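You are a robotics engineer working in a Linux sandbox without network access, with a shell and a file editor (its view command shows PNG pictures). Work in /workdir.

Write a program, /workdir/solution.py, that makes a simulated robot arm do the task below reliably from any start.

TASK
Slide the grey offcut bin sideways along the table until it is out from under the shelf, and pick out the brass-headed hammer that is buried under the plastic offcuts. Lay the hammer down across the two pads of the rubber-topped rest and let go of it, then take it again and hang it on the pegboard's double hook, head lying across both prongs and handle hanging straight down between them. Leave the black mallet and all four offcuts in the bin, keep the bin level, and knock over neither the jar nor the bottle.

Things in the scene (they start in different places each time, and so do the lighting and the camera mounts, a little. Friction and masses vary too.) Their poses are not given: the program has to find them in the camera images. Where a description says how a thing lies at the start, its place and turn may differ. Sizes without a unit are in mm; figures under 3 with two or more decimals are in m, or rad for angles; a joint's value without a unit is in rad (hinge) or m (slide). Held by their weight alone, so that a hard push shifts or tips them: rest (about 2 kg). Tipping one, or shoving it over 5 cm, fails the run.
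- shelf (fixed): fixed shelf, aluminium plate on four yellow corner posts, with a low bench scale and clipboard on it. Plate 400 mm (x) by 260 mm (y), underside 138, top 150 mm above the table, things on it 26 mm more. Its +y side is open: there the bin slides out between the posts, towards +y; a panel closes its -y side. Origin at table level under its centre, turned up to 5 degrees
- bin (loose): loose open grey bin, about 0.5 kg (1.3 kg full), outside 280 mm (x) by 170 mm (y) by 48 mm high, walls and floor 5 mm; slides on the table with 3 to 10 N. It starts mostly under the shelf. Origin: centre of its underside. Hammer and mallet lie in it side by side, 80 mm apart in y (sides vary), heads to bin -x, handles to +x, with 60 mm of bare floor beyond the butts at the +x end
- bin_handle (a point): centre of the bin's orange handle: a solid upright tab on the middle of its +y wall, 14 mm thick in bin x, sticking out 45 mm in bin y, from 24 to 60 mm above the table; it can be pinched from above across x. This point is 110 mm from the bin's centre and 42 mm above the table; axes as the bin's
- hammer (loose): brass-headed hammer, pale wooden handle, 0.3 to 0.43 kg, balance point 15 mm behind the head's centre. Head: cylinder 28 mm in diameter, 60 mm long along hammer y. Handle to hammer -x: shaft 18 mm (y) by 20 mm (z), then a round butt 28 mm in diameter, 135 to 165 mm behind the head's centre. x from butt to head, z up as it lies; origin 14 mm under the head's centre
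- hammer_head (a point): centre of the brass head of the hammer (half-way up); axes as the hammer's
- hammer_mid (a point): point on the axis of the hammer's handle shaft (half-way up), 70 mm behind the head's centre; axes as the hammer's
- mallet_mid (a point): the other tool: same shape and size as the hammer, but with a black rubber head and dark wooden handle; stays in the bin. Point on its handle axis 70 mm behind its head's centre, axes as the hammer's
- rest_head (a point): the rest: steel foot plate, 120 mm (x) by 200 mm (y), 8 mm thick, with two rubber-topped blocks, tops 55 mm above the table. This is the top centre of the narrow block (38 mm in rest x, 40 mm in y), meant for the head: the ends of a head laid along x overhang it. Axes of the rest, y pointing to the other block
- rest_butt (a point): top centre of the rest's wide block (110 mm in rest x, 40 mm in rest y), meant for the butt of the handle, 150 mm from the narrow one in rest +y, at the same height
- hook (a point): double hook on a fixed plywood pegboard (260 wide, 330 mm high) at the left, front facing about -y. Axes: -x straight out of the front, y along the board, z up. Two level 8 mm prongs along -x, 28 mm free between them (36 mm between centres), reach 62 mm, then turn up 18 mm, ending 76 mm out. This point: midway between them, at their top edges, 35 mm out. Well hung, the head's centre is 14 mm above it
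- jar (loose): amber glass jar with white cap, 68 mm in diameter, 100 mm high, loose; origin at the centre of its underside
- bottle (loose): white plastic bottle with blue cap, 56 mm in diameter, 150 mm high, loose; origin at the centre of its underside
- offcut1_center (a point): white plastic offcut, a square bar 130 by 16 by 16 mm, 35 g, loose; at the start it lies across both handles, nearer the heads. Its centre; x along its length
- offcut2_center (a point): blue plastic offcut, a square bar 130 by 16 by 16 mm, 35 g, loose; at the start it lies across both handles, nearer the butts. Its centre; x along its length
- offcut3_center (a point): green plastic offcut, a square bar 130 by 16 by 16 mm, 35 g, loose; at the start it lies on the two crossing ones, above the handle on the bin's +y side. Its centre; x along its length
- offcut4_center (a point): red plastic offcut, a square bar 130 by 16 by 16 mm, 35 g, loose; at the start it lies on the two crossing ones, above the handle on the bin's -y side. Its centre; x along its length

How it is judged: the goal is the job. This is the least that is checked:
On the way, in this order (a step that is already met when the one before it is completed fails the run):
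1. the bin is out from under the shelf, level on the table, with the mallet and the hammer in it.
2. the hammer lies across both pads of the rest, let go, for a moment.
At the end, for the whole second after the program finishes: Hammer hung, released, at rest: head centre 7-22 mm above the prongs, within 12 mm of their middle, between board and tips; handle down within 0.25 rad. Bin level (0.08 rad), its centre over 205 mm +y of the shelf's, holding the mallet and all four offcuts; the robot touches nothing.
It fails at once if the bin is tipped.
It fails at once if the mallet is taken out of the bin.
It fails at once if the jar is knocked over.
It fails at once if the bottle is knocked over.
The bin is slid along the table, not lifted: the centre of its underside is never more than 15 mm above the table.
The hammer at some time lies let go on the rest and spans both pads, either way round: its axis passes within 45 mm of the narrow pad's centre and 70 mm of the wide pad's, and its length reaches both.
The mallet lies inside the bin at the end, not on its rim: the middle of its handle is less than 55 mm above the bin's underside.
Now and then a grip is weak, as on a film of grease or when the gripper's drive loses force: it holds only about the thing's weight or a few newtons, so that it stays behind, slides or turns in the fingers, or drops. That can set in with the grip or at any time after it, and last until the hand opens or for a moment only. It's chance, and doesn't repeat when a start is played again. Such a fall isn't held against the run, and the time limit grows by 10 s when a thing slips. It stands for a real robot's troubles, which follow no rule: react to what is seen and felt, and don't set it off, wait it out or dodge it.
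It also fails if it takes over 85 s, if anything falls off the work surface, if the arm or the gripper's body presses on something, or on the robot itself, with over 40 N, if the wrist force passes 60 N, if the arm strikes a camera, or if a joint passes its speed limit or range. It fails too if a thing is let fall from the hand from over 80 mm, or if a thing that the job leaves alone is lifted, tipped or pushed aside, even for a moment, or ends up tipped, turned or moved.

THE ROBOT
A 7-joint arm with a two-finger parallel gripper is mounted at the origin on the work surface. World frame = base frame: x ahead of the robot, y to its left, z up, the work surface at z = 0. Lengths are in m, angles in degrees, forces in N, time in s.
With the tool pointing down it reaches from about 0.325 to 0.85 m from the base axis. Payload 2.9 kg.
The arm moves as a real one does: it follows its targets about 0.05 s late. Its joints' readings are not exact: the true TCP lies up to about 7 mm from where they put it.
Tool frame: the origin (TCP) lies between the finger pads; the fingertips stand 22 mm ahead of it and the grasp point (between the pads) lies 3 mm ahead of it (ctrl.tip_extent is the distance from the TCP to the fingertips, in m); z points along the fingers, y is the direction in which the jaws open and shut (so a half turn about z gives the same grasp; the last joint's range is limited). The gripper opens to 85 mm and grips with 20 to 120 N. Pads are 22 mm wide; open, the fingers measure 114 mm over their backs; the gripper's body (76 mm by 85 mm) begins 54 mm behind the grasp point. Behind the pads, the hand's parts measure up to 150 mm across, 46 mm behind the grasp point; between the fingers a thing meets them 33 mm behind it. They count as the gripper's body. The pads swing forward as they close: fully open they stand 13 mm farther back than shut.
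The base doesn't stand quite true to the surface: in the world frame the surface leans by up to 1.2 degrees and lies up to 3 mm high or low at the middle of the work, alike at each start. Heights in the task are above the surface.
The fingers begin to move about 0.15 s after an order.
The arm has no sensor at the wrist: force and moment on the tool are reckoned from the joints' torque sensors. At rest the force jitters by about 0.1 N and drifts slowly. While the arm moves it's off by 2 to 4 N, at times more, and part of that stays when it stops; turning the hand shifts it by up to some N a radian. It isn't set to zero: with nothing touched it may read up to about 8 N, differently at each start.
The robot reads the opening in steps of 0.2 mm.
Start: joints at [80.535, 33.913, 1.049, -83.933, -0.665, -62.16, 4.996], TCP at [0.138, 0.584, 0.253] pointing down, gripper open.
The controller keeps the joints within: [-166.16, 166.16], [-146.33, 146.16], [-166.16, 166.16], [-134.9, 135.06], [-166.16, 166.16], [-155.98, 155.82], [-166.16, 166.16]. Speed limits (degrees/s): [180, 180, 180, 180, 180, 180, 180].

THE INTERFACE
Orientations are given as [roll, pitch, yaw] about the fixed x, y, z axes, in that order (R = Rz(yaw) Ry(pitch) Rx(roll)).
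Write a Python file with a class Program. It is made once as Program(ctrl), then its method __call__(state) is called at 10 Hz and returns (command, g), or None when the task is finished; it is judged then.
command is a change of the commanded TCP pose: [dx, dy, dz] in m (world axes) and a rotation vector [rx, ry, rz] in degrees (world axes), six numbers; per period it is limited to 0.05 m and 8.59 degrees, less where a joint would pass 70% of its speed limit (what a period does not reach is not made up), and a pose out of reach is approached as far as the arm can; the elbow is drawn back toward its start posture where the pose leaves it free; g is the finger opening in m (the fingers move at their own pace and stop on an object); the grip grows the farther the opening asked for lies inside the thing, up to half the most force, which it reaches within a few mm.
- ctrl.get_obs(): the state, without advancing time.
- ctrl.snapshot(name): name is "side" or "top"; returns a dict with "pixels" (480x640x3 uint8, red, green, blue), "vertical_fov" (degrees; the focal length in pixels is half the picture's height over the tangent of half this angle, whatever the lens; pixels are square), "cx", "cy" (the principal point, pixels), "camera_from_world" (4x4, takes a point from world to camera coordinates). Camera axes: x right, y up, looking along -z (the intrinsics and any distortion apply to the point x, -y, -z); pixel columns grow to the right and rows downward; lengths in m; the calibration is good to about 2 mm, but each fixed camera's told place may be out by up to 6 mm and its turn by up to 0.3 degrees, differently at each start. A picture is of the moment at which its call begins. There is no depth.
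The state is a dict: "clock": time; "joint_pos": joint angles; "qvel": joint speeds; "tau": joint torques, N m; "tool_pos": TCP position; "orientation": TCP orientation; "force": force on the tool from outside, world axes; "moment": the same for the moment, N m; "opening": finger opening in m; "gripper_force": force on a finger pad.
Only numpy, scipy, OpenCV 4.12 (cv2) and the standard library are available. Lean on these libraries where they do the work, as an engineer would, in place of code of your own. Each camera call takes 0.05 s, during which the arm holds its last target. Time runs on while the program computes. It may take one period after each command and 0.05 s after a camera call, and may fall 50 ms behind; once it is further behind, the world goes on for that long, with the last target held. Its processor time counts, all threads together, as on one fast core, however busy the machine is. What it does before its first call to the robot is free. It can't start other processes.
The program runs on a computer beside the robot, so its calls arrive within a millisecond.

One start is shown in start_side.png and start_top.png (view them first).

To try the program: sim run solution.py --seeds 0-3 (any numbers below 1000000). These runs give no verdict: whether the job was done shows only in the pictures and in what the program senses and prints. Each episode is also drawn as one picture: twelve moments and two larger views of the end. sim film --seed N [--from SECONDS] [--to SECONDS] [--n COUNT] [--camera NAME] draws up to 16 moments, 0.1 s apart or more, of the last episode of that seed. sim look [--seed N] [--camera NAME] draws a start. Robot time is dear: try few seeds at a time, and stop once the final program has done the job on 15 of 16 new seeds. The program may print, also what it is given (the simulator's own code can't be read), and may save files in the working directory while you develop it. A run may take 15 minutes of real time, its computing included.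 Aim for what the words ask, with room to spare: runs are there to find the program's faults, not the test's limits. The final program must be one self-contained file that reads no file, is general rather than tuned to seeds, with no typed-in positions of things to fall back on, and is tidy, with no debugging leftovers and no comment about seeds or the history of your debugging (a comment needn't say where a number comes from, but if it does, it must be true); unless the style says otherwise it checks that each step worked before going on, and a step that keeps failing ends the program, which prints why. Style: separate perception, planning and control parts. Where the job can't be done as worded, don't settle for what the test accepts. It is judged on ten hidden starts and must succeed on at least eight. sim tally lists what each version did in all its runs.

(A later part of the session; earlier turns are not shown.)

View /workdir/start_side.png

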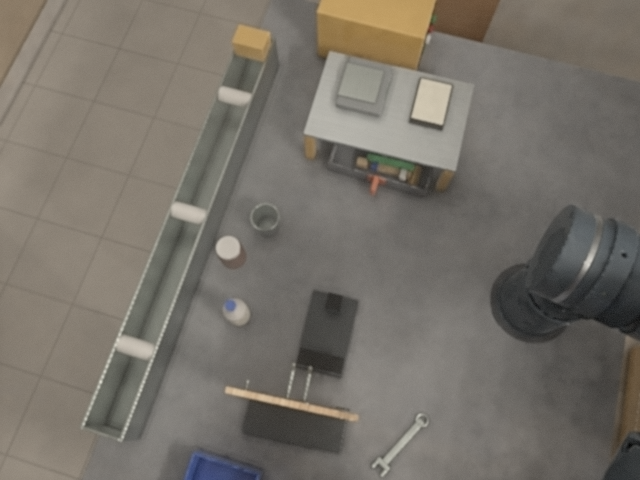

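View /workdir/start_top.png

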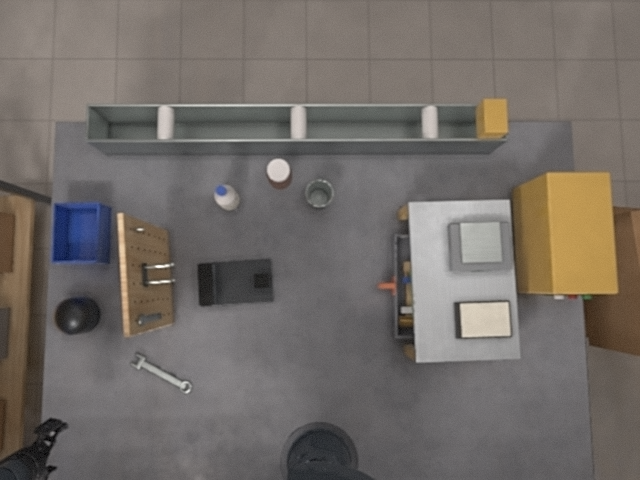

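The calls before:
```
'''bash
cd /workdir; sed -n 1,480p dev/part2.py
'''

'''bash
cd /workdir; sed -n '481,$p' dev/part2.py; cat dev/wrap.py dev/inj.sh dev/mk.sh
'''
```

```text


# ======================================================================================
# Planning. A hand pose is that of the grasp point: z along the fingers, y across the jaws.
# ======================================================================================

DOWN = Pose.at(np.zeros(3), roll=np.pi)
PARK = np.array([0.29, 0.05, 0.28])  # from here the arm hides nothing from either camera
HOVER_HEIGHT = 0.105                 # the fingertips then clear the bin, the rest and their loads
FINGERTIP = 0.019                    # ahead of the grasp point, jaws shut
FINGER_THICKNESS = 0.011              # near the tip; farther up it slopes outwards
MAX_WRIST_TURN = np.radians(130)     # hand yaw to either side of the arm's own bearing
BIN_OUT = 0.215                      # shelf centre to bin centre when the bin is just clear
NEAREST_BIN_X = 0.46                 # any nearer, the arm is cramped over the hammer's head
BAY_SLOTS = (0.107, 0.087, 0.084)    # bin x of places for offcuts on the bare floor
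HEAD_GRIP_TILT = np.radians(35)
HUNG_OUT = 0.038                     # from the board to the head's centre
PASSING_LIFT = 0.032                 # of the head while it passes over the upturned tips
RELEASE_LIFT = 0.003                 # of the head when it is let go
MAX_LEAN = np.radians(30)            # of a handle that has swung, that the hand can make up for
MARGINS = (np.array([0.005, 0.006, 0.0025]), np.array([0.002, 0.003, 0.002]))


class Grasp:
    """A hand pose on a thing, the opening to come with, and the thing's pose in the hand."""

    def __init__(self, thing, width, opening, along=0.0, short=0.0, tilt=0.0, lean=0.0, flip=False):
        """The jaws shut across the thing's y axis, at `along` on its x axis.

        The grasp point stops `short` of that axis. `tilt` turns the hand about the jaw axis,
        `lean` about the thing's axis; a leaning hand rolls the thing square as it shuts.
        """
        square = (Pose.at([along, 0, 0], pitch=tilt) * DOWN
                  * Pose.at([0, 0, -short], np.pi * flip))
        self.hand = thing * Pose.at(np.zeros(3), roll=lean) * square
        self.held = square.inverse()
        self.width, self.opening = width, opening

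    def placing(self, thing):
        """The hand pose that puts the held thing at the given pose."""
        return thing * self.held.inverse()


def hand_solids(width, opening):
    """The room the hand takes while it shuts from `opening` to `width`."""
    swing_back = 0.0572 - np.sqrt(0.0575 ** 2 - (width / 2 - 0.0055) ** 2)
    fingers = [box((-0.011, 0.011), side * np.array([width / 2 + 0.007, opening / 2 + FINGER_THICKNESS]),
                   (-0.025, FINGERTIP - swing_back)) for side in (-1, 1)]
    knuckle = opening / 2 + 0.033
    return fingers + [box((-0.02, 0.02), (-knuckle, knuckle), (-0.06, -0.025)),
                      box((-0.02, 0.02), (-0.068, 0.068), (-0.1, -0.06)),
                      box((-0.04, 0.04), (-0.043, 0.043), (-0.27, -0.054)),
                      box((-0.11, 0.11), (-0.11, 0.11), (-0.41, -0.27))]


def is_clear(points, pose, solids, margin):
    above_table = pose.to_world(np.vstack(solids))[:, Z].min() > margin[Z]
    return above_table and not within(pose.to_local(points), solids, margin).any()


def surroundings(scene, name, centre, radius):
    """Points on everything but the named thing, near a place."""
    points = obstacles(scene, [other for other in scene if other != name])
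    return points[np.linalg.norm((points - centre)[:, :2], axis=1) < radius]


def hover(hand):
    """The hand drawn back along its fingers, to where it may travel sideways."""
    back = max(0.04, (HOVER_HEIGHT - hand.p[Z]) / -hand.R[Z, Z])
    return hand * Pose.at([0, 0, -back])


def wrist_can_reach(hand):
    return abs(hand.yaw - np.arctan2(hand.p[Y], hand.p[X])) < MAX_WRIST_TURN


def halfway(a, b):
    """The hand pose midway between two, turning the way that the wrist allows."""
    unturned = [Pose.at(np.zeros(3), -pose.yaw).R @ pose.R for pose in (a, b)]
    slant = Rotation.from_matrix(unturned).mean().as_matrix()
    return Pose.at((a.p + b.p) / 2, (a.yaw + b.yaw) / 2) * Pose(np.zeros(3), slant)


def way_to(start, goal):
    """The goal, with a pose before it where the shortest turn might wind the wrist up."""
    if abs(goal.yaw - start.yaw) < np.radians(150):
        return [goal]
    return [Pose.at((start.p + goal.p) / 2, (start.yaw + goal.yaw) / 2) * DOWN, goal]


def first_clear_grasp(scene, name, grasps):
    """The first of the grasps that the hand can come straight down to, or None."""
    grasps = [grasp for grasp in grasps if wrist_can_reach(grasp.hand)]
    points = surroundings(scene, name, scene[name].p, 0.35)
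    for margin in MARGINS:
        for grasp in grasps:
            solids = hand_solids(grasp.width, grasp.opening)
            way_in = np.linspace(grasp.hand.p, hover(grasp.hand).p, 4)
            if all(is_clear(points, Pose(p, grasp.hand.R), solids, margin) for p in way_in):
                return grasp
    return None


def flips_by_turn(thing, yaw):
    """The two ways round to take a thing, the one nearer to the given hand yaw first."""
    return sorted((False, True), key=lambda flip: abs(wrap(thing.yaw + np.pi * flip) - yaw))


def leans_from_shelf(scene, name):
    """Leans to try: upright first, then tipped away from the shelf."""
    away = -np.sign(scene[name].R[:, Y] @ scene["shelf"].R[:, Y])
    return away * np.radians([0, 10, 18])


def plan_tab_grasp(bin_pose):
    """Pinch the tab with the hand tilted away from the shelf."""
    tab = bin_pose * Pose.at([0, 0.116, 0.047], np.pi / 2)
    return Grasp(tab, TAB_WIDTH, 0.045, tilt=np.radians(12))


def plan_pull(scene):
    """Bin poses from where it is to well clear of the shelf, keeping away from other things.

    Dynamic programming over sideways shift and turn, level by level along the shelf's y.
    """
    shelf, start = scene["shelf"], scene["shelf"].inverse() * scene["bin"]

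    def rim(pose, solid):
        return shelf.to_local(pose.to_world(surface([solid * [1, 1, 0]], 0.008)))[:, :2]

    def gap(points, solid, y):
        """Distance from a box of the bin to the nearest of the points, for each state."""
        dx, dy = points[:, 0] - shifts[:, None], points[:, 1] - y
        cos, sin = np.cos(turns)[:, None], np.sin(turns)[:, None]
        local = np.stack([cos * dx + sin * dy, cos * dy - sin * dx], -1)
        out = np.maximum(solid.min(0)[:2] - local, local - solid.max(0)[:2])
        return (np.linalg.norm(np.maximum(out, 0), axis=-1) + np.minimum(out.max(-1), 0)).min(1)

    def penalty(gaps, wanted):
        return 400 * np.maximum(wanted - gaps, 0) ** 2

    shifts, turns = (a.ravel() for a in np.meshgrid(np.arange(-0.09, 0.061, 0.005),
                                                    np.radians(np.arange(-8, 8.1, 2))))
    posts = np.vstack([rim(shelf, post) for post in SHELF_POSTS])
    foot = rim(scene["rest"], REST[0])
    foot = foot[foot[:, Y] < foot[:, Y].min() + 0.025]
    head_room = rim(scene["rest"], box((-0.056, 0.056), (-0.018, 0.02), (0,)))
    block = rim(scene["rest"], REST[1])
    vessels = shelf.to_local([scene[name].p for name in VESSEL_NAMES if name in scene])[:, :2]
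    pinched_tab = box((-0.031, 0.031), (0.1, 0.133), (0,))
    hand_over_bay = box((0.1, 0.173), (-0.04, 0.04), (0,))

    step_cost = (2 * (shifts[:, None] - shifts) ** 2 + 0.2 * (turns[:, None] - turns) ** 2) / 0.1
    cost = (2 * (shifts - start.p[X]) ** 2 + 0.2 * (turns - start.yaw) ** 2) / 0.1
    levels = [y for y in (0.115, 0.14, 0.165, 0.19, 0.21, 0.226, 0.238, 0.25, 0.262, 0.275)
              if y > min(start.p[Y] + 0.008, 0.27)]
    routes, endings = [[] for _ in shifts], []
    for y in levels:
        vessel_gap = gap(vessels, BIN_BULK, y) - VESSEL_RADIUS
        cost = (cost + penalty(gap(posts, BIN_BULK, y), 0.012) + 3 * penalty(vessel_gap, 0.02)
                + 3 * penalty(gap(foot, BIN_BULK, y), 0.012) + penalty(gap(block, pinched_tab, y), 0.012))
        routes = [route + [(x, y, turn)] for route, x, turn in zip(routes, shifts, turns)]
        if y > BIN_OUT + 0.01:
            total = (cost + 2 * (levels[-1] - y) + 3 * turns ** 2 + penalty(gap(head_room, TAB, y), 0.005)
                     + penalty(gap(vessels, hand_over_bay, y) - VESSEL_RADIUS, 0.012)
                     + 0.2 * penalty(shelf.p[X] + shifts, NEAREST_BIN_X))
            endings.append((total.min(), routes[total.argmin()]))
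        options = cost[None] + step_cost
        cost, routes = options.min(1), [routes[k] for k in options.argmin(1)]
    return [shelf * Pose.at([x, y, 0], turn) for x, y, turn in min(endings)[1]]


def with_bin_at(scene, pose):
    """The scene with the bin at a new pose; the mallet and the offcuts in it have gone along."""
    motion = pose * scene["bin"].inverse()
    carried = {name: motion * scene[name] for name in ("mallet", *BAR_NAMES) if name in scene}
    return {**scene, **carried, "bin": pose}


def bin_is_out(scene):
    corners = scene["shelf"].to_local(scene["bin"].to_world(BIN_BULK))
    return corners[:, Y].min() > 0.125 and scene["shelf"].to_local(scene["bin"].p)[Y] > BIN_OUT


def is_in_bin(scene, name):
    ends = scene["bin"].to_local(scene[name].to_world([[-0.06, 0, 0], [0.06, 0, 0]]))
    return bool((np.abs(ends[:, :2]) < BIN_INSIDE).all())


def lies_on(scene, upper, lower):
    """Whether one thing crosses above another."""
    over, under = overlap(scene, upper, lower), overlap(scene, lower, upper)
    if not len(over):
        return False
    return over[:, Z].mean() > (under[:, Z].mean() if len(under) else scene[lower].p[Z] + 0.01) + 0.004


def bars_to_move(scene):
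    """Offcuts that lie on the hammer, are astray, or lie on such a one; the uppermost first."""
    bars = [name for name in BAR_NAMES if name in scene]
    chosen = [name for name in bars if not is_in_bin(scene, name)
              or "hammer" in scene and lies_on(scene, name, "hammer")]
    for lower in chosen:  # the list grows while it is walked
        chosen += [name for name in bars if name not in chosen and lies_on(scene, name, lower)]
    order = []
    while chosen:
        order.append(min(chosen, key=lambda name: sum(lies_on(scene, other, name)
                                                      for other in chosen if other != name)))
        chosen.remove(order[-1])
    return order


def plan_bar_grasp(scene, name, hand_yaw):
    bar = scene[name]
    flip = next(f for f in flips_by_turn(bar, hand_yaw)
                if wrist_can_reach(Grasp(bar, 0, 0, flip=f).hand))
    return first_clear_grasp(scene, name, (
        Grasp(bar, BAR_WIDTH, opening, along, short, 0, lean, flip)
        for along in (0, 0.015, -0.015, 0.03, -0.03, 0.045, -0.045)
        for lean in leans_from_shelf(scene, name)
        for opening, short in ((0.042, 0.016), (0.042, 0.018), (0.034, 0.018), (0.028, 0.0195))))


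def plan_bar_place(scene, name, grasp):
    """The lowest pose over the bare floor at which the bar and the fingers have room."""
    yaw = min((scene["bin"].yaw + turn for turn in (-np.pi / 2, np.pi / 2)),
              key=lambda y: abs(grasp.placing(Pose.at(np.zeros(3), y)).yaw - grasp.hand.yaw))
    points = surroundings(scene, name, scene["bin"].to_world([BAY_SLOTS[0], 0, 0]), 0.1)
    fingers = [grasp.held.to_local(s) for s in hand_solids(BAR_WIDTH, BAR_WIDTH + 0.007)[:2]]
    places = []
    for slot in BAY_SLOTS:
        spot = Pose.at(scene["bin"].to_world([slot, 0, 0]), yaw)
        local = spot.to_local(points)
        z = max(local[within(local[:, :2], [s[:, :2]], 0.0025), Z].max(initial=0) - s[:, Z].min()
                for s in [BAR] + fingers)
        places.append(spot.shifted((z + 0.003) * UP))
    return min(places, key=lambda place: round(place.p[Z], 3))


def hammer_on_rest(scene):
    return scene["rest"] * Pose.at([0, 0, REST_TOP + HEAD_RADIUS], -np.pi / 2)


def is_on_rest(scene):
    """Whether the head lies squarely on the narrow block and the butt on the wide one."""
    head, butt = scene["rest"].to_local(scene["hammer"].to_world([np.zeros(3), BUTT_CENTRE]))
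    return abs(head[X]) < 0.01 and abs(head[Y]) < 0.016 and abs(butt[X]) < 0.035 and butt[Y] > 0.12


def plan_shaft_grasp(scene):
    """Take the shaft as near to the balance point as there is room."""
    hammer = scene["hammer"]
    flips = sorted((False, True), key=lambda flip: abs(wrap(hammer.yaw + np.pi * flip)))
    return first_clear_grasp(scene, "hammer", (
        Grasp(hammer, SHAFT_WIDTH, opening, along, short, tilt, lean, flips[0])
        for tilt in np.radians([0, 20, -20, 35, -35])
        for along in (-0.036, -0.05, -0.07, -0.09)
        for lean in leans_from_shelf(scene, "hammer")
        for opening, short in ((0.042, 0.0105), (0.036, 0.0105), (0.036, 0.014), (0.03, 0.014))))


def plan_head_grasp(scene):
    """Take the head by its ends, the fingers pointing down and towards the butt."""
    return first_clear_grasp(scene, "hammer", (
        Grasp(scene["hammer"], HEAD_LENGTH, opening, 0.002, short, HEAD_GRIP_TILT, flip=True)
        for short in (-0.005, 0.002, 0.008) for opening in (0.082, 0.072)))


def plan_carry(scene, name, grasp, goal):
    """Hand poses from the pick to above the goal, as low as the load passes everything."""
    lifted, above = hover(grasp.hand), hover(grasp.placing(goal))
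    route = [lifted]
    nearness = scene["board"].to_local(lifted.p)[X] + 0.22
    if nearness > 0:  # get away from the pegboard before turning
        route.append(lifted.shifted(-nearness * scene["board"].R[:, X]))
    middle = halfway(route[-1], above)
    if name == "hammer":  # the handle swings round well short of the jar and the bottle
        middle.p[X] = min(middle.p[X], 0.48)
    else:  # an offcut turns over the middle of the bin
        middle.p -= scene["bin"].to_local(middle.p)[Y] * scene["bin"].R[:, Y]
    route += [middle, above]
    swept = route[1:]
    for _ in range(2):
        swept = swept + [halfway(a, b) for a, b in itertools.pairwise(swept)]
    points = surroundings(scene, name, middle.p, 0.5)
    for z in np.arange(HOVER_HEIGHT, 0.21, 0.012):
        raised = [Pose([*pose.p[:2], max(z, pose.p[Z])], pose.R) for pose in swept]
        if all(is_clear(points, pose * grasp.held, SOLIDS[name], np.full(3, 0.015)) for pose in raised):
            break
    return [Pose([*pose.p[:2], max(z, pose.p[Z])], pose.R) for pose in route]


def hammer_at_hook(scene, out, lift):
    """The hammer upright, its head `out` from the board and `lift` above its hung height."""
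    return scene["board"] * Pose.at([-out, 0, PRONG_TOP + HEAD_RADIUS + lift], pitch=-np.pi / 2)


def plan_upending(scene, grasp, end):
    """Hand poses that lift the hammer and spin its handle downwards."""
    lifted = grasp.hand.shifted(0.03 * UP)
    if scene["hammer"].R[Z, X] > 0.9:  # it stands upright already
        return [lifted, Pose([*end.p[:2], (lifted.p[Z] + end.p[Z]) / 2], end.R), end]
    spot = scene["board"].to_world([-0.27, 0, 0.23])
    spot[X] = min(spot[X], 0.54)
    axis = lifted.R[:, Z] + end.R[:, Z]
    quarters = [Rotation.from_rotvec(side * np.pi / 2 * axis / np.linalg.norm(axis)).as_matrix() @ lifted.R
                for side in (-1, 1)]
    middle = Pose(spot, max(quarters, key=lambda R: R[X, X]))
    return [lifted, middle, end]


# ======================================================================================
# Control. The motions are generators that yield one command per period.
# ======================================================================================

PERIOD = 0.1
FAST, CARRY, CAREFUL, SLOW, CREEP = 0.4, 0.25, 0.11, 0.04, 0.02  # m/s
TURN_RATE, JOINT_RATE = np.radians(82), np.radians(108)
WRIST_LENGTH = 0.337
SMOOTHING = np.array([1, 2, 2, 1]) / 6
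GRASP_POINT = 0.003  # ahead of the TCP


def table_height(p):
    """The table's z in the arm's own readings, as found by touching it with the fingertips."""
    return -0.0067 + 0.002 * (p[X] - 0.45) + 0.007 * p[Y]


class Blocked(Setback):
    """The hand or its load ran into something."""


class Arm:
    """Follows paths of hand poses, watching the wrist force and the grip."""

    def __init__(self):
        self.state = None
        self.target = None         # the TCP pose commanded so far
        self.opening = 0.085
        self.holding = False
        self.in_doubt = False      # whether the arm may have left part of a command undone
        self.force_before_grip = None
        self.offset = np.array([-0.0013, -0.004, 0.0])  # the arm's readings less the cameras'

    def _to_tcp(self, hand):
        return Pose(hand.p + self.offset + table_height(hand.p) * UP - GRASP_POINT * hand.R[:, Z], hand.R)

    def _to_hand(self, tcp):
        p = tcp.p + GRASP_POINT * tcp.R[:, Z] - self.offset
        return Pose(p - table_height(p) * UP, tcp.R)

    def _measured_tcp(self):
        return Pose.at(self.state["tool_pos"], *np.radians(self.state["orientation"][::-1]))

    @property
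    def hand(self):
        """Where the hand has been told to be."""
        return self._to_hand(self.target)

    @property
    def measured_hand(self):
        return self._to_hand(self._measured_tcp())

    def sync(self):
        """Take the measured pose as the commanded one; the arm must be still and free."""
        self.target = self._measured_tcp()
        self.in_doubt = False

    def _command(self, tcp):
        turn = Rotation.from_matrix(tcp.R @ self.target.R.T).as_rotvec(degrees=True)
        command = np.r_[tcp.p - self.target.p, turn]
        self.target = tcp
        return command, self.opening

    def wait(self, seconds):
        for _ in range(round(seconds / PERIOD)):
            yield self._command(self.target)

    def _trajectory(self, legs):
        """TCP poses, one per period, along (hand pose, speed) legs with rounded corners."""
        ends = [self.target] + [self._to_tcp(hand) for hand, _ in legs]
        knots = np.arange(len(ends))
        turn_at = Slerp(knots, Rotation.from_matrix([end.R for end in ends]))

        def place_at(s):
            return np.transpose([np.interp(s, knots, axis) for axis in np.transpose([end.p for end in ends])])

        # The last joint has to make up both the hand's turn and the arm's swing about the base.
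        s = np.linspace(0, len(legs), 5 * len(legs) + 1)
        places, turns = place_at(s), turn_at(s)
        wrists = places - WRIST_LENGTH * turns.apply(UP)
        swing = np.abs(np.diff(np.arctan2(wrists[:, Y], wrists[:, X])))
        turn = (turns[1:] * turns[:-1].inv()).magnitude()
        travel = np.linalg.norm(np.diff(places, axis=0), axis=1) / np.repeat([v for _, v in legs], 5)
        durations = np.max([travel, turn / TURN_RATE, (turn + 1.5 * swing) / JOINT_RATE], axis=0)
        times = np.r_[0, np.cumsum(durations + 1e-5)]
        lead = len(SMOOTHING) - 1
        ticks = np.pad(np.linspace(0, times[-1], int(np.ceil(times[-1] / PERIOD)) + 1), (lead - 1, lead), "edge")
        s = np.interp(ticks, times, s)
        places, turns = place_at(s), turn_at(s)
        return [Pose(SMOOTHING @ places[k:k + lead + 1], turns[k:k + lead + 1].mean(SMOOTHING).as_matrix())
                for k in range(len(ticks) - lead)]

    def move(self, *legs, force_limit=25.0, max_rise=0.0):
        """Follow the legs. On a collision the hand backs off a little before Blocked is raised.

        The hand rises by up to `max_rise` above the path rather than press down on something.
        """
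        zero, trail, rise = self.state["force"], [self.target], 0.0
        just_gripped, self.force_before_grip = self.force_before_grip, None
        if just_gripped is not None:  # shutting jaws press down until the hand has begun to rise
            zero = just_gripped
        for tcp in self._trajectory(legs):
            rise = np.clip(rise + 8e-5 * (self.state["force"][Z] - zero[Z]), 0, max_rise)
            yield self._command(tcp.shifted(rise * UP))
            trail.append(self.target)
            self.in_doubt |= np.abs(self.state["qvel"]).max() > 118 or abs(self.state["joint_pos"][3]) > 133
            watching = just_gripped is None or len(trail) > 7
            if watching and np.linalg.norm(self.state["force"] - zero) > force_limit:
                yield self._command(trail[max(len(trail) - 4, 0)])
                raise Blocked("the hand met resistance")
            if self.holding and self.jaws_empty():
                self.holding = False
                yield from self.wait(0.2)
                raise Setback("the load slipped out of the fingers")

    def travel(self, *legs):
        """A move through free space that makes up what the joints' limits may have cut off."""
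        yield from self.move(*legs)
        if self.in_doubt:
            yield from self.wait(0.6)
            self.sync()
            print("RESYNC", ((self.hand.p - legs[-1][0].p) * 1000).round(1)) #DBG
            yield from self.move((legs[-1][0], CAREFUL))

    def jaws_empty(self):
        return self.state["opening"] < self.opening + 0.001 and self.state["gripper_force"] < 1

    def grip(self, width):
        """Shut the jaws firmly on a thing of known width."""
        self.opening, self.force_before_grip = width - 0.007, self.state["force"]
        yield from self.wait(0.3)
        for _ in range(12):
            before = self.state["opening"]
            yield from self.wait(PERIOD)
            if self.state["gripper_force"] > 40 or abs(self.state["opening"] - before) < 0.0005:
                break
        if self.jaws_empty() or self.state["opening"] > width + 0.008:
            raise Setback(f"the jaws shut to {1000 * self.state['opening']:.1f} mm, not {1000 * width:.0f} mm")
        self.holding = True

    def ease_grip(self, width):
        """Hold lightly, so that the load gives way in the jaws if it touches down early."""
        self.opening, self.holding = width - 0.001, False

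    def release(self, opening):
        self.opening, self.holding = opening, False
        yield from self.wait(0.3)
        for _ in range(8):
            if self.state["opening"] > opening - 0.003:
                break
            yield from self.wait(PERIOD)


# ======================================================================================
# Task: look, choose the step that the scene calls for, do it, and look again
# ======================================================================================

MAX_TRIES = 4
HUNG_WITHIN = (0.03, 0.012, 0.02)  # as seen: out from the board, along it, and up


class Task:
    def __init__(self, perception, arm):
        self.perception, self.arm = perception, arm
        self.scene = {}
        self.last_put = None  # name, pose in the hand, and hand pose of what was just let go
        self.tries = Counter()

    def run(self):
```

```text
        shots = self.perception.capture()
        self.arm.sync()
        yield from self.arm.move((self.arm.hand.shifted(0.005 * UP), CAREFUL))
        self.scene = self.perception.survey(shots)
        self.scene["bin"] = self.perception.find_bin(shots, self.scene)
        yield from self.arm.wait(0.3)
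        self.arm.sync()
        step = self.pull_bin
        while step:
            label = step.__name__.replace("_", " ")
            self.tries[label] += 1
            if self.tries[label] > MAX_TRIES:
                raise Failure(f"'{label}' did not work in {MAX_TRIES} tries")
            self.report(label)
            try:
                yield from step()
            except Setback as setback:
                self.report(f"setback: {setback}")
                yield from self.let_go_and_back_off()
            step = yield from self.look()
        missing = [name for name in BAR_NAMES if name not in self.scene]
        if missing:
            raise Failure(f"the hammer is hung, but these offcuts are not to be seen: {missing}")
        yield from self.wait_until_still()
        self.report("done: the hammer hangs on the hook and the offcuts are in the bin")

    def report(self, text):
        print(f"{self.arm.state['clock']:5.1f} s  {text}")

    def look(self):
        """Park, update the scene, and return the next step (None when the job is done)."""
        yield from self.arm.travel((Pose.at(PARK, np.clip(self.arm.hand.yaw, -1.7, 1.7)) * DOWN, FAST))
        shots = self.perception.capture()
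        self.scene = with_bin_at(self.scene, self.perception.find_bin(shots, self.scene))
        if not bin_is_out(self.scene):
            self.last_put = None
            return self.pull_bin
        scene = self.scene = self.perception.find_loose_things(shots, self.scene)
        print("\n   SEEN", {n: (scene["bin"].to_local(scene[n].p) * 1000).round().tolist() + [round(np.degrees(wrap(scene[n].yaw - scene["bin"].yaw)))] for n in COLOURS if n in scene}, "shelf", (scene["shelf"].to_local(scene["bin"].p) * 1000).round(), "rest", "hammer" in scene and (scene["rest"].to_local(scene["hammer"].p) * 1000).round()) #DBG
        self.trim_offset()
        if bars_to_move(scene):
            return self.move_offcuts
        if "hammer" in scene:
            if self.tries["lay hammer on rest"] and not is_on_rest(scene):
                scene["rest"] = self.perception.find_rest(shots, scene)
            return self.hang_hammer if is_on_rest(scene) else self.lay_hammer_on_rest
        if self.tries["hang hammer"]:
            if self.hammer_is_hung(shots):
                return None
            standing = self.perception.find_standing_hammer(shots, scene)
            if standing is not None:
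                scene["hammer"] = standing
                return self.hang_hammer
        raise Failure("the hammer is neither well hung nor to be found on the table")

    def wait_until_still(self):
        """Give a swinging handle a few seconds to come to rest."""
        hung, before = hammer_at_hook(self.scene, HUNG_OUT, 0), self.perception.capture()
        for _ in range(12):
            yield from self.arm.wait(0.3)
            after = self.perception.capture()
            if not self.perception.handle_moved(before, after, hung):
                return
            before = after
        self.report("the handle is still swinging a little")

    def hammer_is_hung(self, shots):
        expected = hammer_at_hook(self.scene, HUNG_OUT, 0)
        seen = self.perception.find_upright_hammer(shots, self.scene, expected)
        return seen is not None and (np.abs((seen[0] - expected.p) @ self.scene["board"].R) < HUNG_WITHIN).all()

    def trim_offset(self):
        """The jaws centre what they hold, so where it is now seen tells the error across them."""
        if self.last_put and self.last_put[0] in self.scene:
            name, held, hand = self.last_put
            error = (hand * held).p - self.scene[name].p
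            print("TRIM", name, (error * 1000).round(1), (self.arm.offset * 1000).round(1)) #DBG
            across = hand.R[:, Y] * [1, 1, 0]
            if np.linalg.norm(error[:2]) < 0.008:
                self.arm.offset = self.arm.offset + (error @ across) * across
        self.last_put = None

    def let_go_and_back_off(self):
        if self.arm.holding and self.arm.hand.p[Z] > HOVER_HEIGHT + 0.01:
            raise Failure("blocked with a load that is too high to let go of")
        yield from self.arm.release(min(self.arm.state["opening"] + 0.014, 0.085))
        yield from self.arm.move((hover(self.arm.hand), CAREFUL), force_limit=np.inf)

    def pick(self, grasp, via=()):
        route = [*via, *way_to(via[-1] if via else self.arm.hand, hover(grasp.hand))]
        self.arm.opening = grasp.opening
        yield from self.arm.travel(*((pose, FAST) for pose in route))
        yield from self.arm.move((grasp.hand * Pose.at([0, 0, -0.007]), CAREFUL), (grasp.hand, CREEP),
                                 force_limit=15)
        yield from self.arm.grip(grasp.width)

    def carry_and_put(self, name, grasp, goal):
        lifted, *route = plan_carry(self.scene, name, grasp, goal)
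        final = grasp.placing(goal)
        yield from self.arm.travel((lifted, CAREFUL), *((pose, CARRY) for pose in route),
                                   (final.shifted(0.02 * UP), CAREFUL))
        self.arm.ease_grip(grasp.width)
        try:
            yield from self.arm.move((final, SLOW), force_limit=10)
        except Blocked:
            self.report("touched down early")
        yield from self.arm.release(grasp.width + (0.016 if name == "hammer" else 0.007))
        if name == "hammer":
            self.last_put = (name, grasp.held, self.arm.measured_hand)
        yield from self.arm.move((hover(self.arm.hand), CARRY))

    def pull_bin(self):
        grasp, route = plan_tab_grasp(self.scene["bin"]), plan_pull(self.scene)
        in_bin = self.scene["bin"].inverse() * grasp.hand
        yield from self.pick(grasp, via=[Pose(PARK, grasp.hand.R)])
        ease = 0.003 * UP  # the hand must not press the bin onto the table
        yield from self.arm.move((grasp.hand.shifted(ease), CREEP),
                                 *(((pose * in_bin).shifted(ease), CAREFUL) for pose in route),
                                 force_limit=40, max_rise=0.006)
        yield from self.arm.wait(0.2)
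        yield from self.arm.release(0.028)
        self.last_put = ("bin", in_bin.inverse(), self.arm.measured_hand)
        yield from self.arm.move((hover(self.arm.hand), CARRY))

    def move_offcuts(self):
        scene = self.scene
        for name in bars_to_move(scene):
            grasp = plan_bar_grasp(scene, name, self.arm.hand.yaw)
            if grasp is None:
                raise Failure(f"no room for the fingers beside the {name} offcut")
            goal = plan_bar_place(scene, name, grasp)
            print("BAR", name, (scene["bin"].to_local(grasp.hand.p) * 1000).round(), grasp.hand.R[:, 2].round(2), grasp.opening, (scene["bin"].to_local(goal.p) * 1000).round()) #DBG
            yield from self.pick(grasp)
            yield from self.carry_and_put(name, grasp, goal)
            others = [n for n in BAR_NAMES if n != name]
            scene[name] = settle(name, goal, obstacles(scene, ["bin", "hammer", "mallet"] + others))

    def lay_hammer_on_rest(self):
        grasp = plan_shaft_grasp(self.scene)
        if grasp is None:
            raise Failure("no room for the fingers beside the hammer's shaft")
        print("SHAFT", (grasp.held.p * 1000).round(), grasp.hand.R[:, 2].round(2), grasp.opening) #DBG
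        yield from self.pick(grasp)
        yield from self.carry_and_put("hammer", grasp, hammer_on_rest(self.scene).shifted(0.003 * UP))

    def hang_hammer(self):
        grasp = plan_head_grasp(self.scene)
        if grasp is None:
            raise Failure("no room for the fingers beside the hammer's head")

        def at_hook(out, lift):
            return grasp.placing(hammer_at_hook(self.scene, out, lift))

        yield from self.pick(grasp)
        lifted, middle, upright = plan_upending(self.scene, grasp, at_hook(0.19, PASSING_LIFT))
        yield from self.arm.travel((lifted, CAREFUL), (middle, CARRY), (upright, CARRY))
        yield from self.check_hold(grasp, mind_lean=True)
        for _ in range(MAX_TRIES):
            yield from self.arm.travel((at_hook(0.11, PASSING_LIFT), CAREFUL))
            yield from self.check_hold(grasp, mind_lean=False)
            try:
                yield from self.arm.move((at_hook(0.105, PASSING_LIFT), CREEP),
                                         (at_hook(HUNG_OUT, PASSING_LIFT), 0.06), force_limit=15)
                break
            except Blocked:
                self.report("the shaft met a prong")
        else:
            raise Failure("the shaft does not go in between the prongs")
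        try:
            yield from self.arm.move((at_hook(HUNG_OUT, RELEASE_LIFT), SLOW), force_limit=10)
            yield from self.arm.wait(0.1)
        except Blocked:
            self.report("touched down early")
        self.perception.find_upright_hammer(self.perception.capture(), self.scene, hammer_at_hook(self.scene, HUNG_OUT, 0)) #DBG
        yield from self.arm.release(0.085)
        yield from self.arm.move((self.arm.hand * Pose.at([0, 0, -0.09]), CAREFUL), force_limit=np.inf)

    def check_hold(self, grasp, mind_lean):
        """See how the hammer really sits in the hand, and plan with that from now on."""
        yield from self.arm.wait(0.3)
        hand = self.arm.measured_hand
        expected = hand * grasp.held
        seen = self.perception.find_upright_hammer(self.perception.capture(), self.scene, expected)
        if seen is None:
            if self.arm.jaws_empty():
                self.arm.holding = False
                raise Setback("the hammer slipped out of the fingers")
            raise Failure("cannot see the hammer in the hand")
        head, lean = seen
        lean = min(lean, MAX_LEAN) if mind_lean and lean > 0.12 else 0.0
        hammer = Pose([*head[:2], expected.p[Z]], expected.R) * Pose.at(np.zeros(3), pitch=-lean)
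        grasp.held = hand.inverse() * hammer


class Program:
    def __init__(self, ctrl):
        self.arm = Arm()
        self.commands = Task(Perception(ctrl), self.arm).run()

    def __call__(self, state):
        self.arm.state = state
        try:
            return next(self.commands, None)
        except (Failure, Setback) as reason:
            print(f"stopped: {reason}")
            return None


import pickle, time
_P = Program
class Program(_P):
    def __init__(s, ctrl):
        s.log=[]; s.snaps=[]; s.id=None; s.post=[]
        s.arm=Arm(); per=Perception(ctrl); s.task=Task(per,s.arm); s.commands=s.task.run()
        cap=per.capture
        def capture():
            sh=cap(); s.snaps.append(dict(shots=sh,st=s.arm.state,hand=(s.arm.hand.p,s.arm.hand.R) if s.arm.target else None,offset=s.arm.offset.copy(),scene={k:(v.p,v.R) for k,v in s.task.scene.items()})); s.dirty=True; return sh
        per.capture=capture
    def __call__(s, st):
        if s.id is None: s.id='%07d'%int(abs(st['force'][0])*1e6); print('ID',s.id)
        t=time.process_time()
        r=super().__call__(st) if not s.post else None
        if r is None and s.task.tries["hang hammer"] and len(s.post)<1:
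            s.post.append(s.task.perception.ctrl.snapshot('top')); s.snaps[-1]['post']=s.post; return np.zeros(6),s.arm.opening
        s.log.append(dict(st,cp=s.arm.target.p,g=s.arm.opening,cpu=time.process_time()-t))
        if r is None or s.dirty or np.linalg.norm(st['force'])>25:
            s.dirty=False; pickle.dump(dict(log=s.log,snaps=s.snaps),open('/workdir/data/r_%s.pkl'%s.id,'wb'))
        return r
cd /workdir; f=dev/inj_$1_$2.py; (cat dev/run.py; echo "KIND='$1';TICK=$2"; cat dev/inj.py) > $f; sim run $f --seeds $3 | grep -v -e 'hammer [0-9]* *white' -e BASE | cut -c1-270 > out_$1_$2.txt; cat out_$1_$2.txt
cd /workdir; cat dev/part1.py dev/part2.py > dev/full.py; cat dev/full.py dev/wrap.py > dev/run.py; grep -v '#DBG' dev/full.py > solution.py
```

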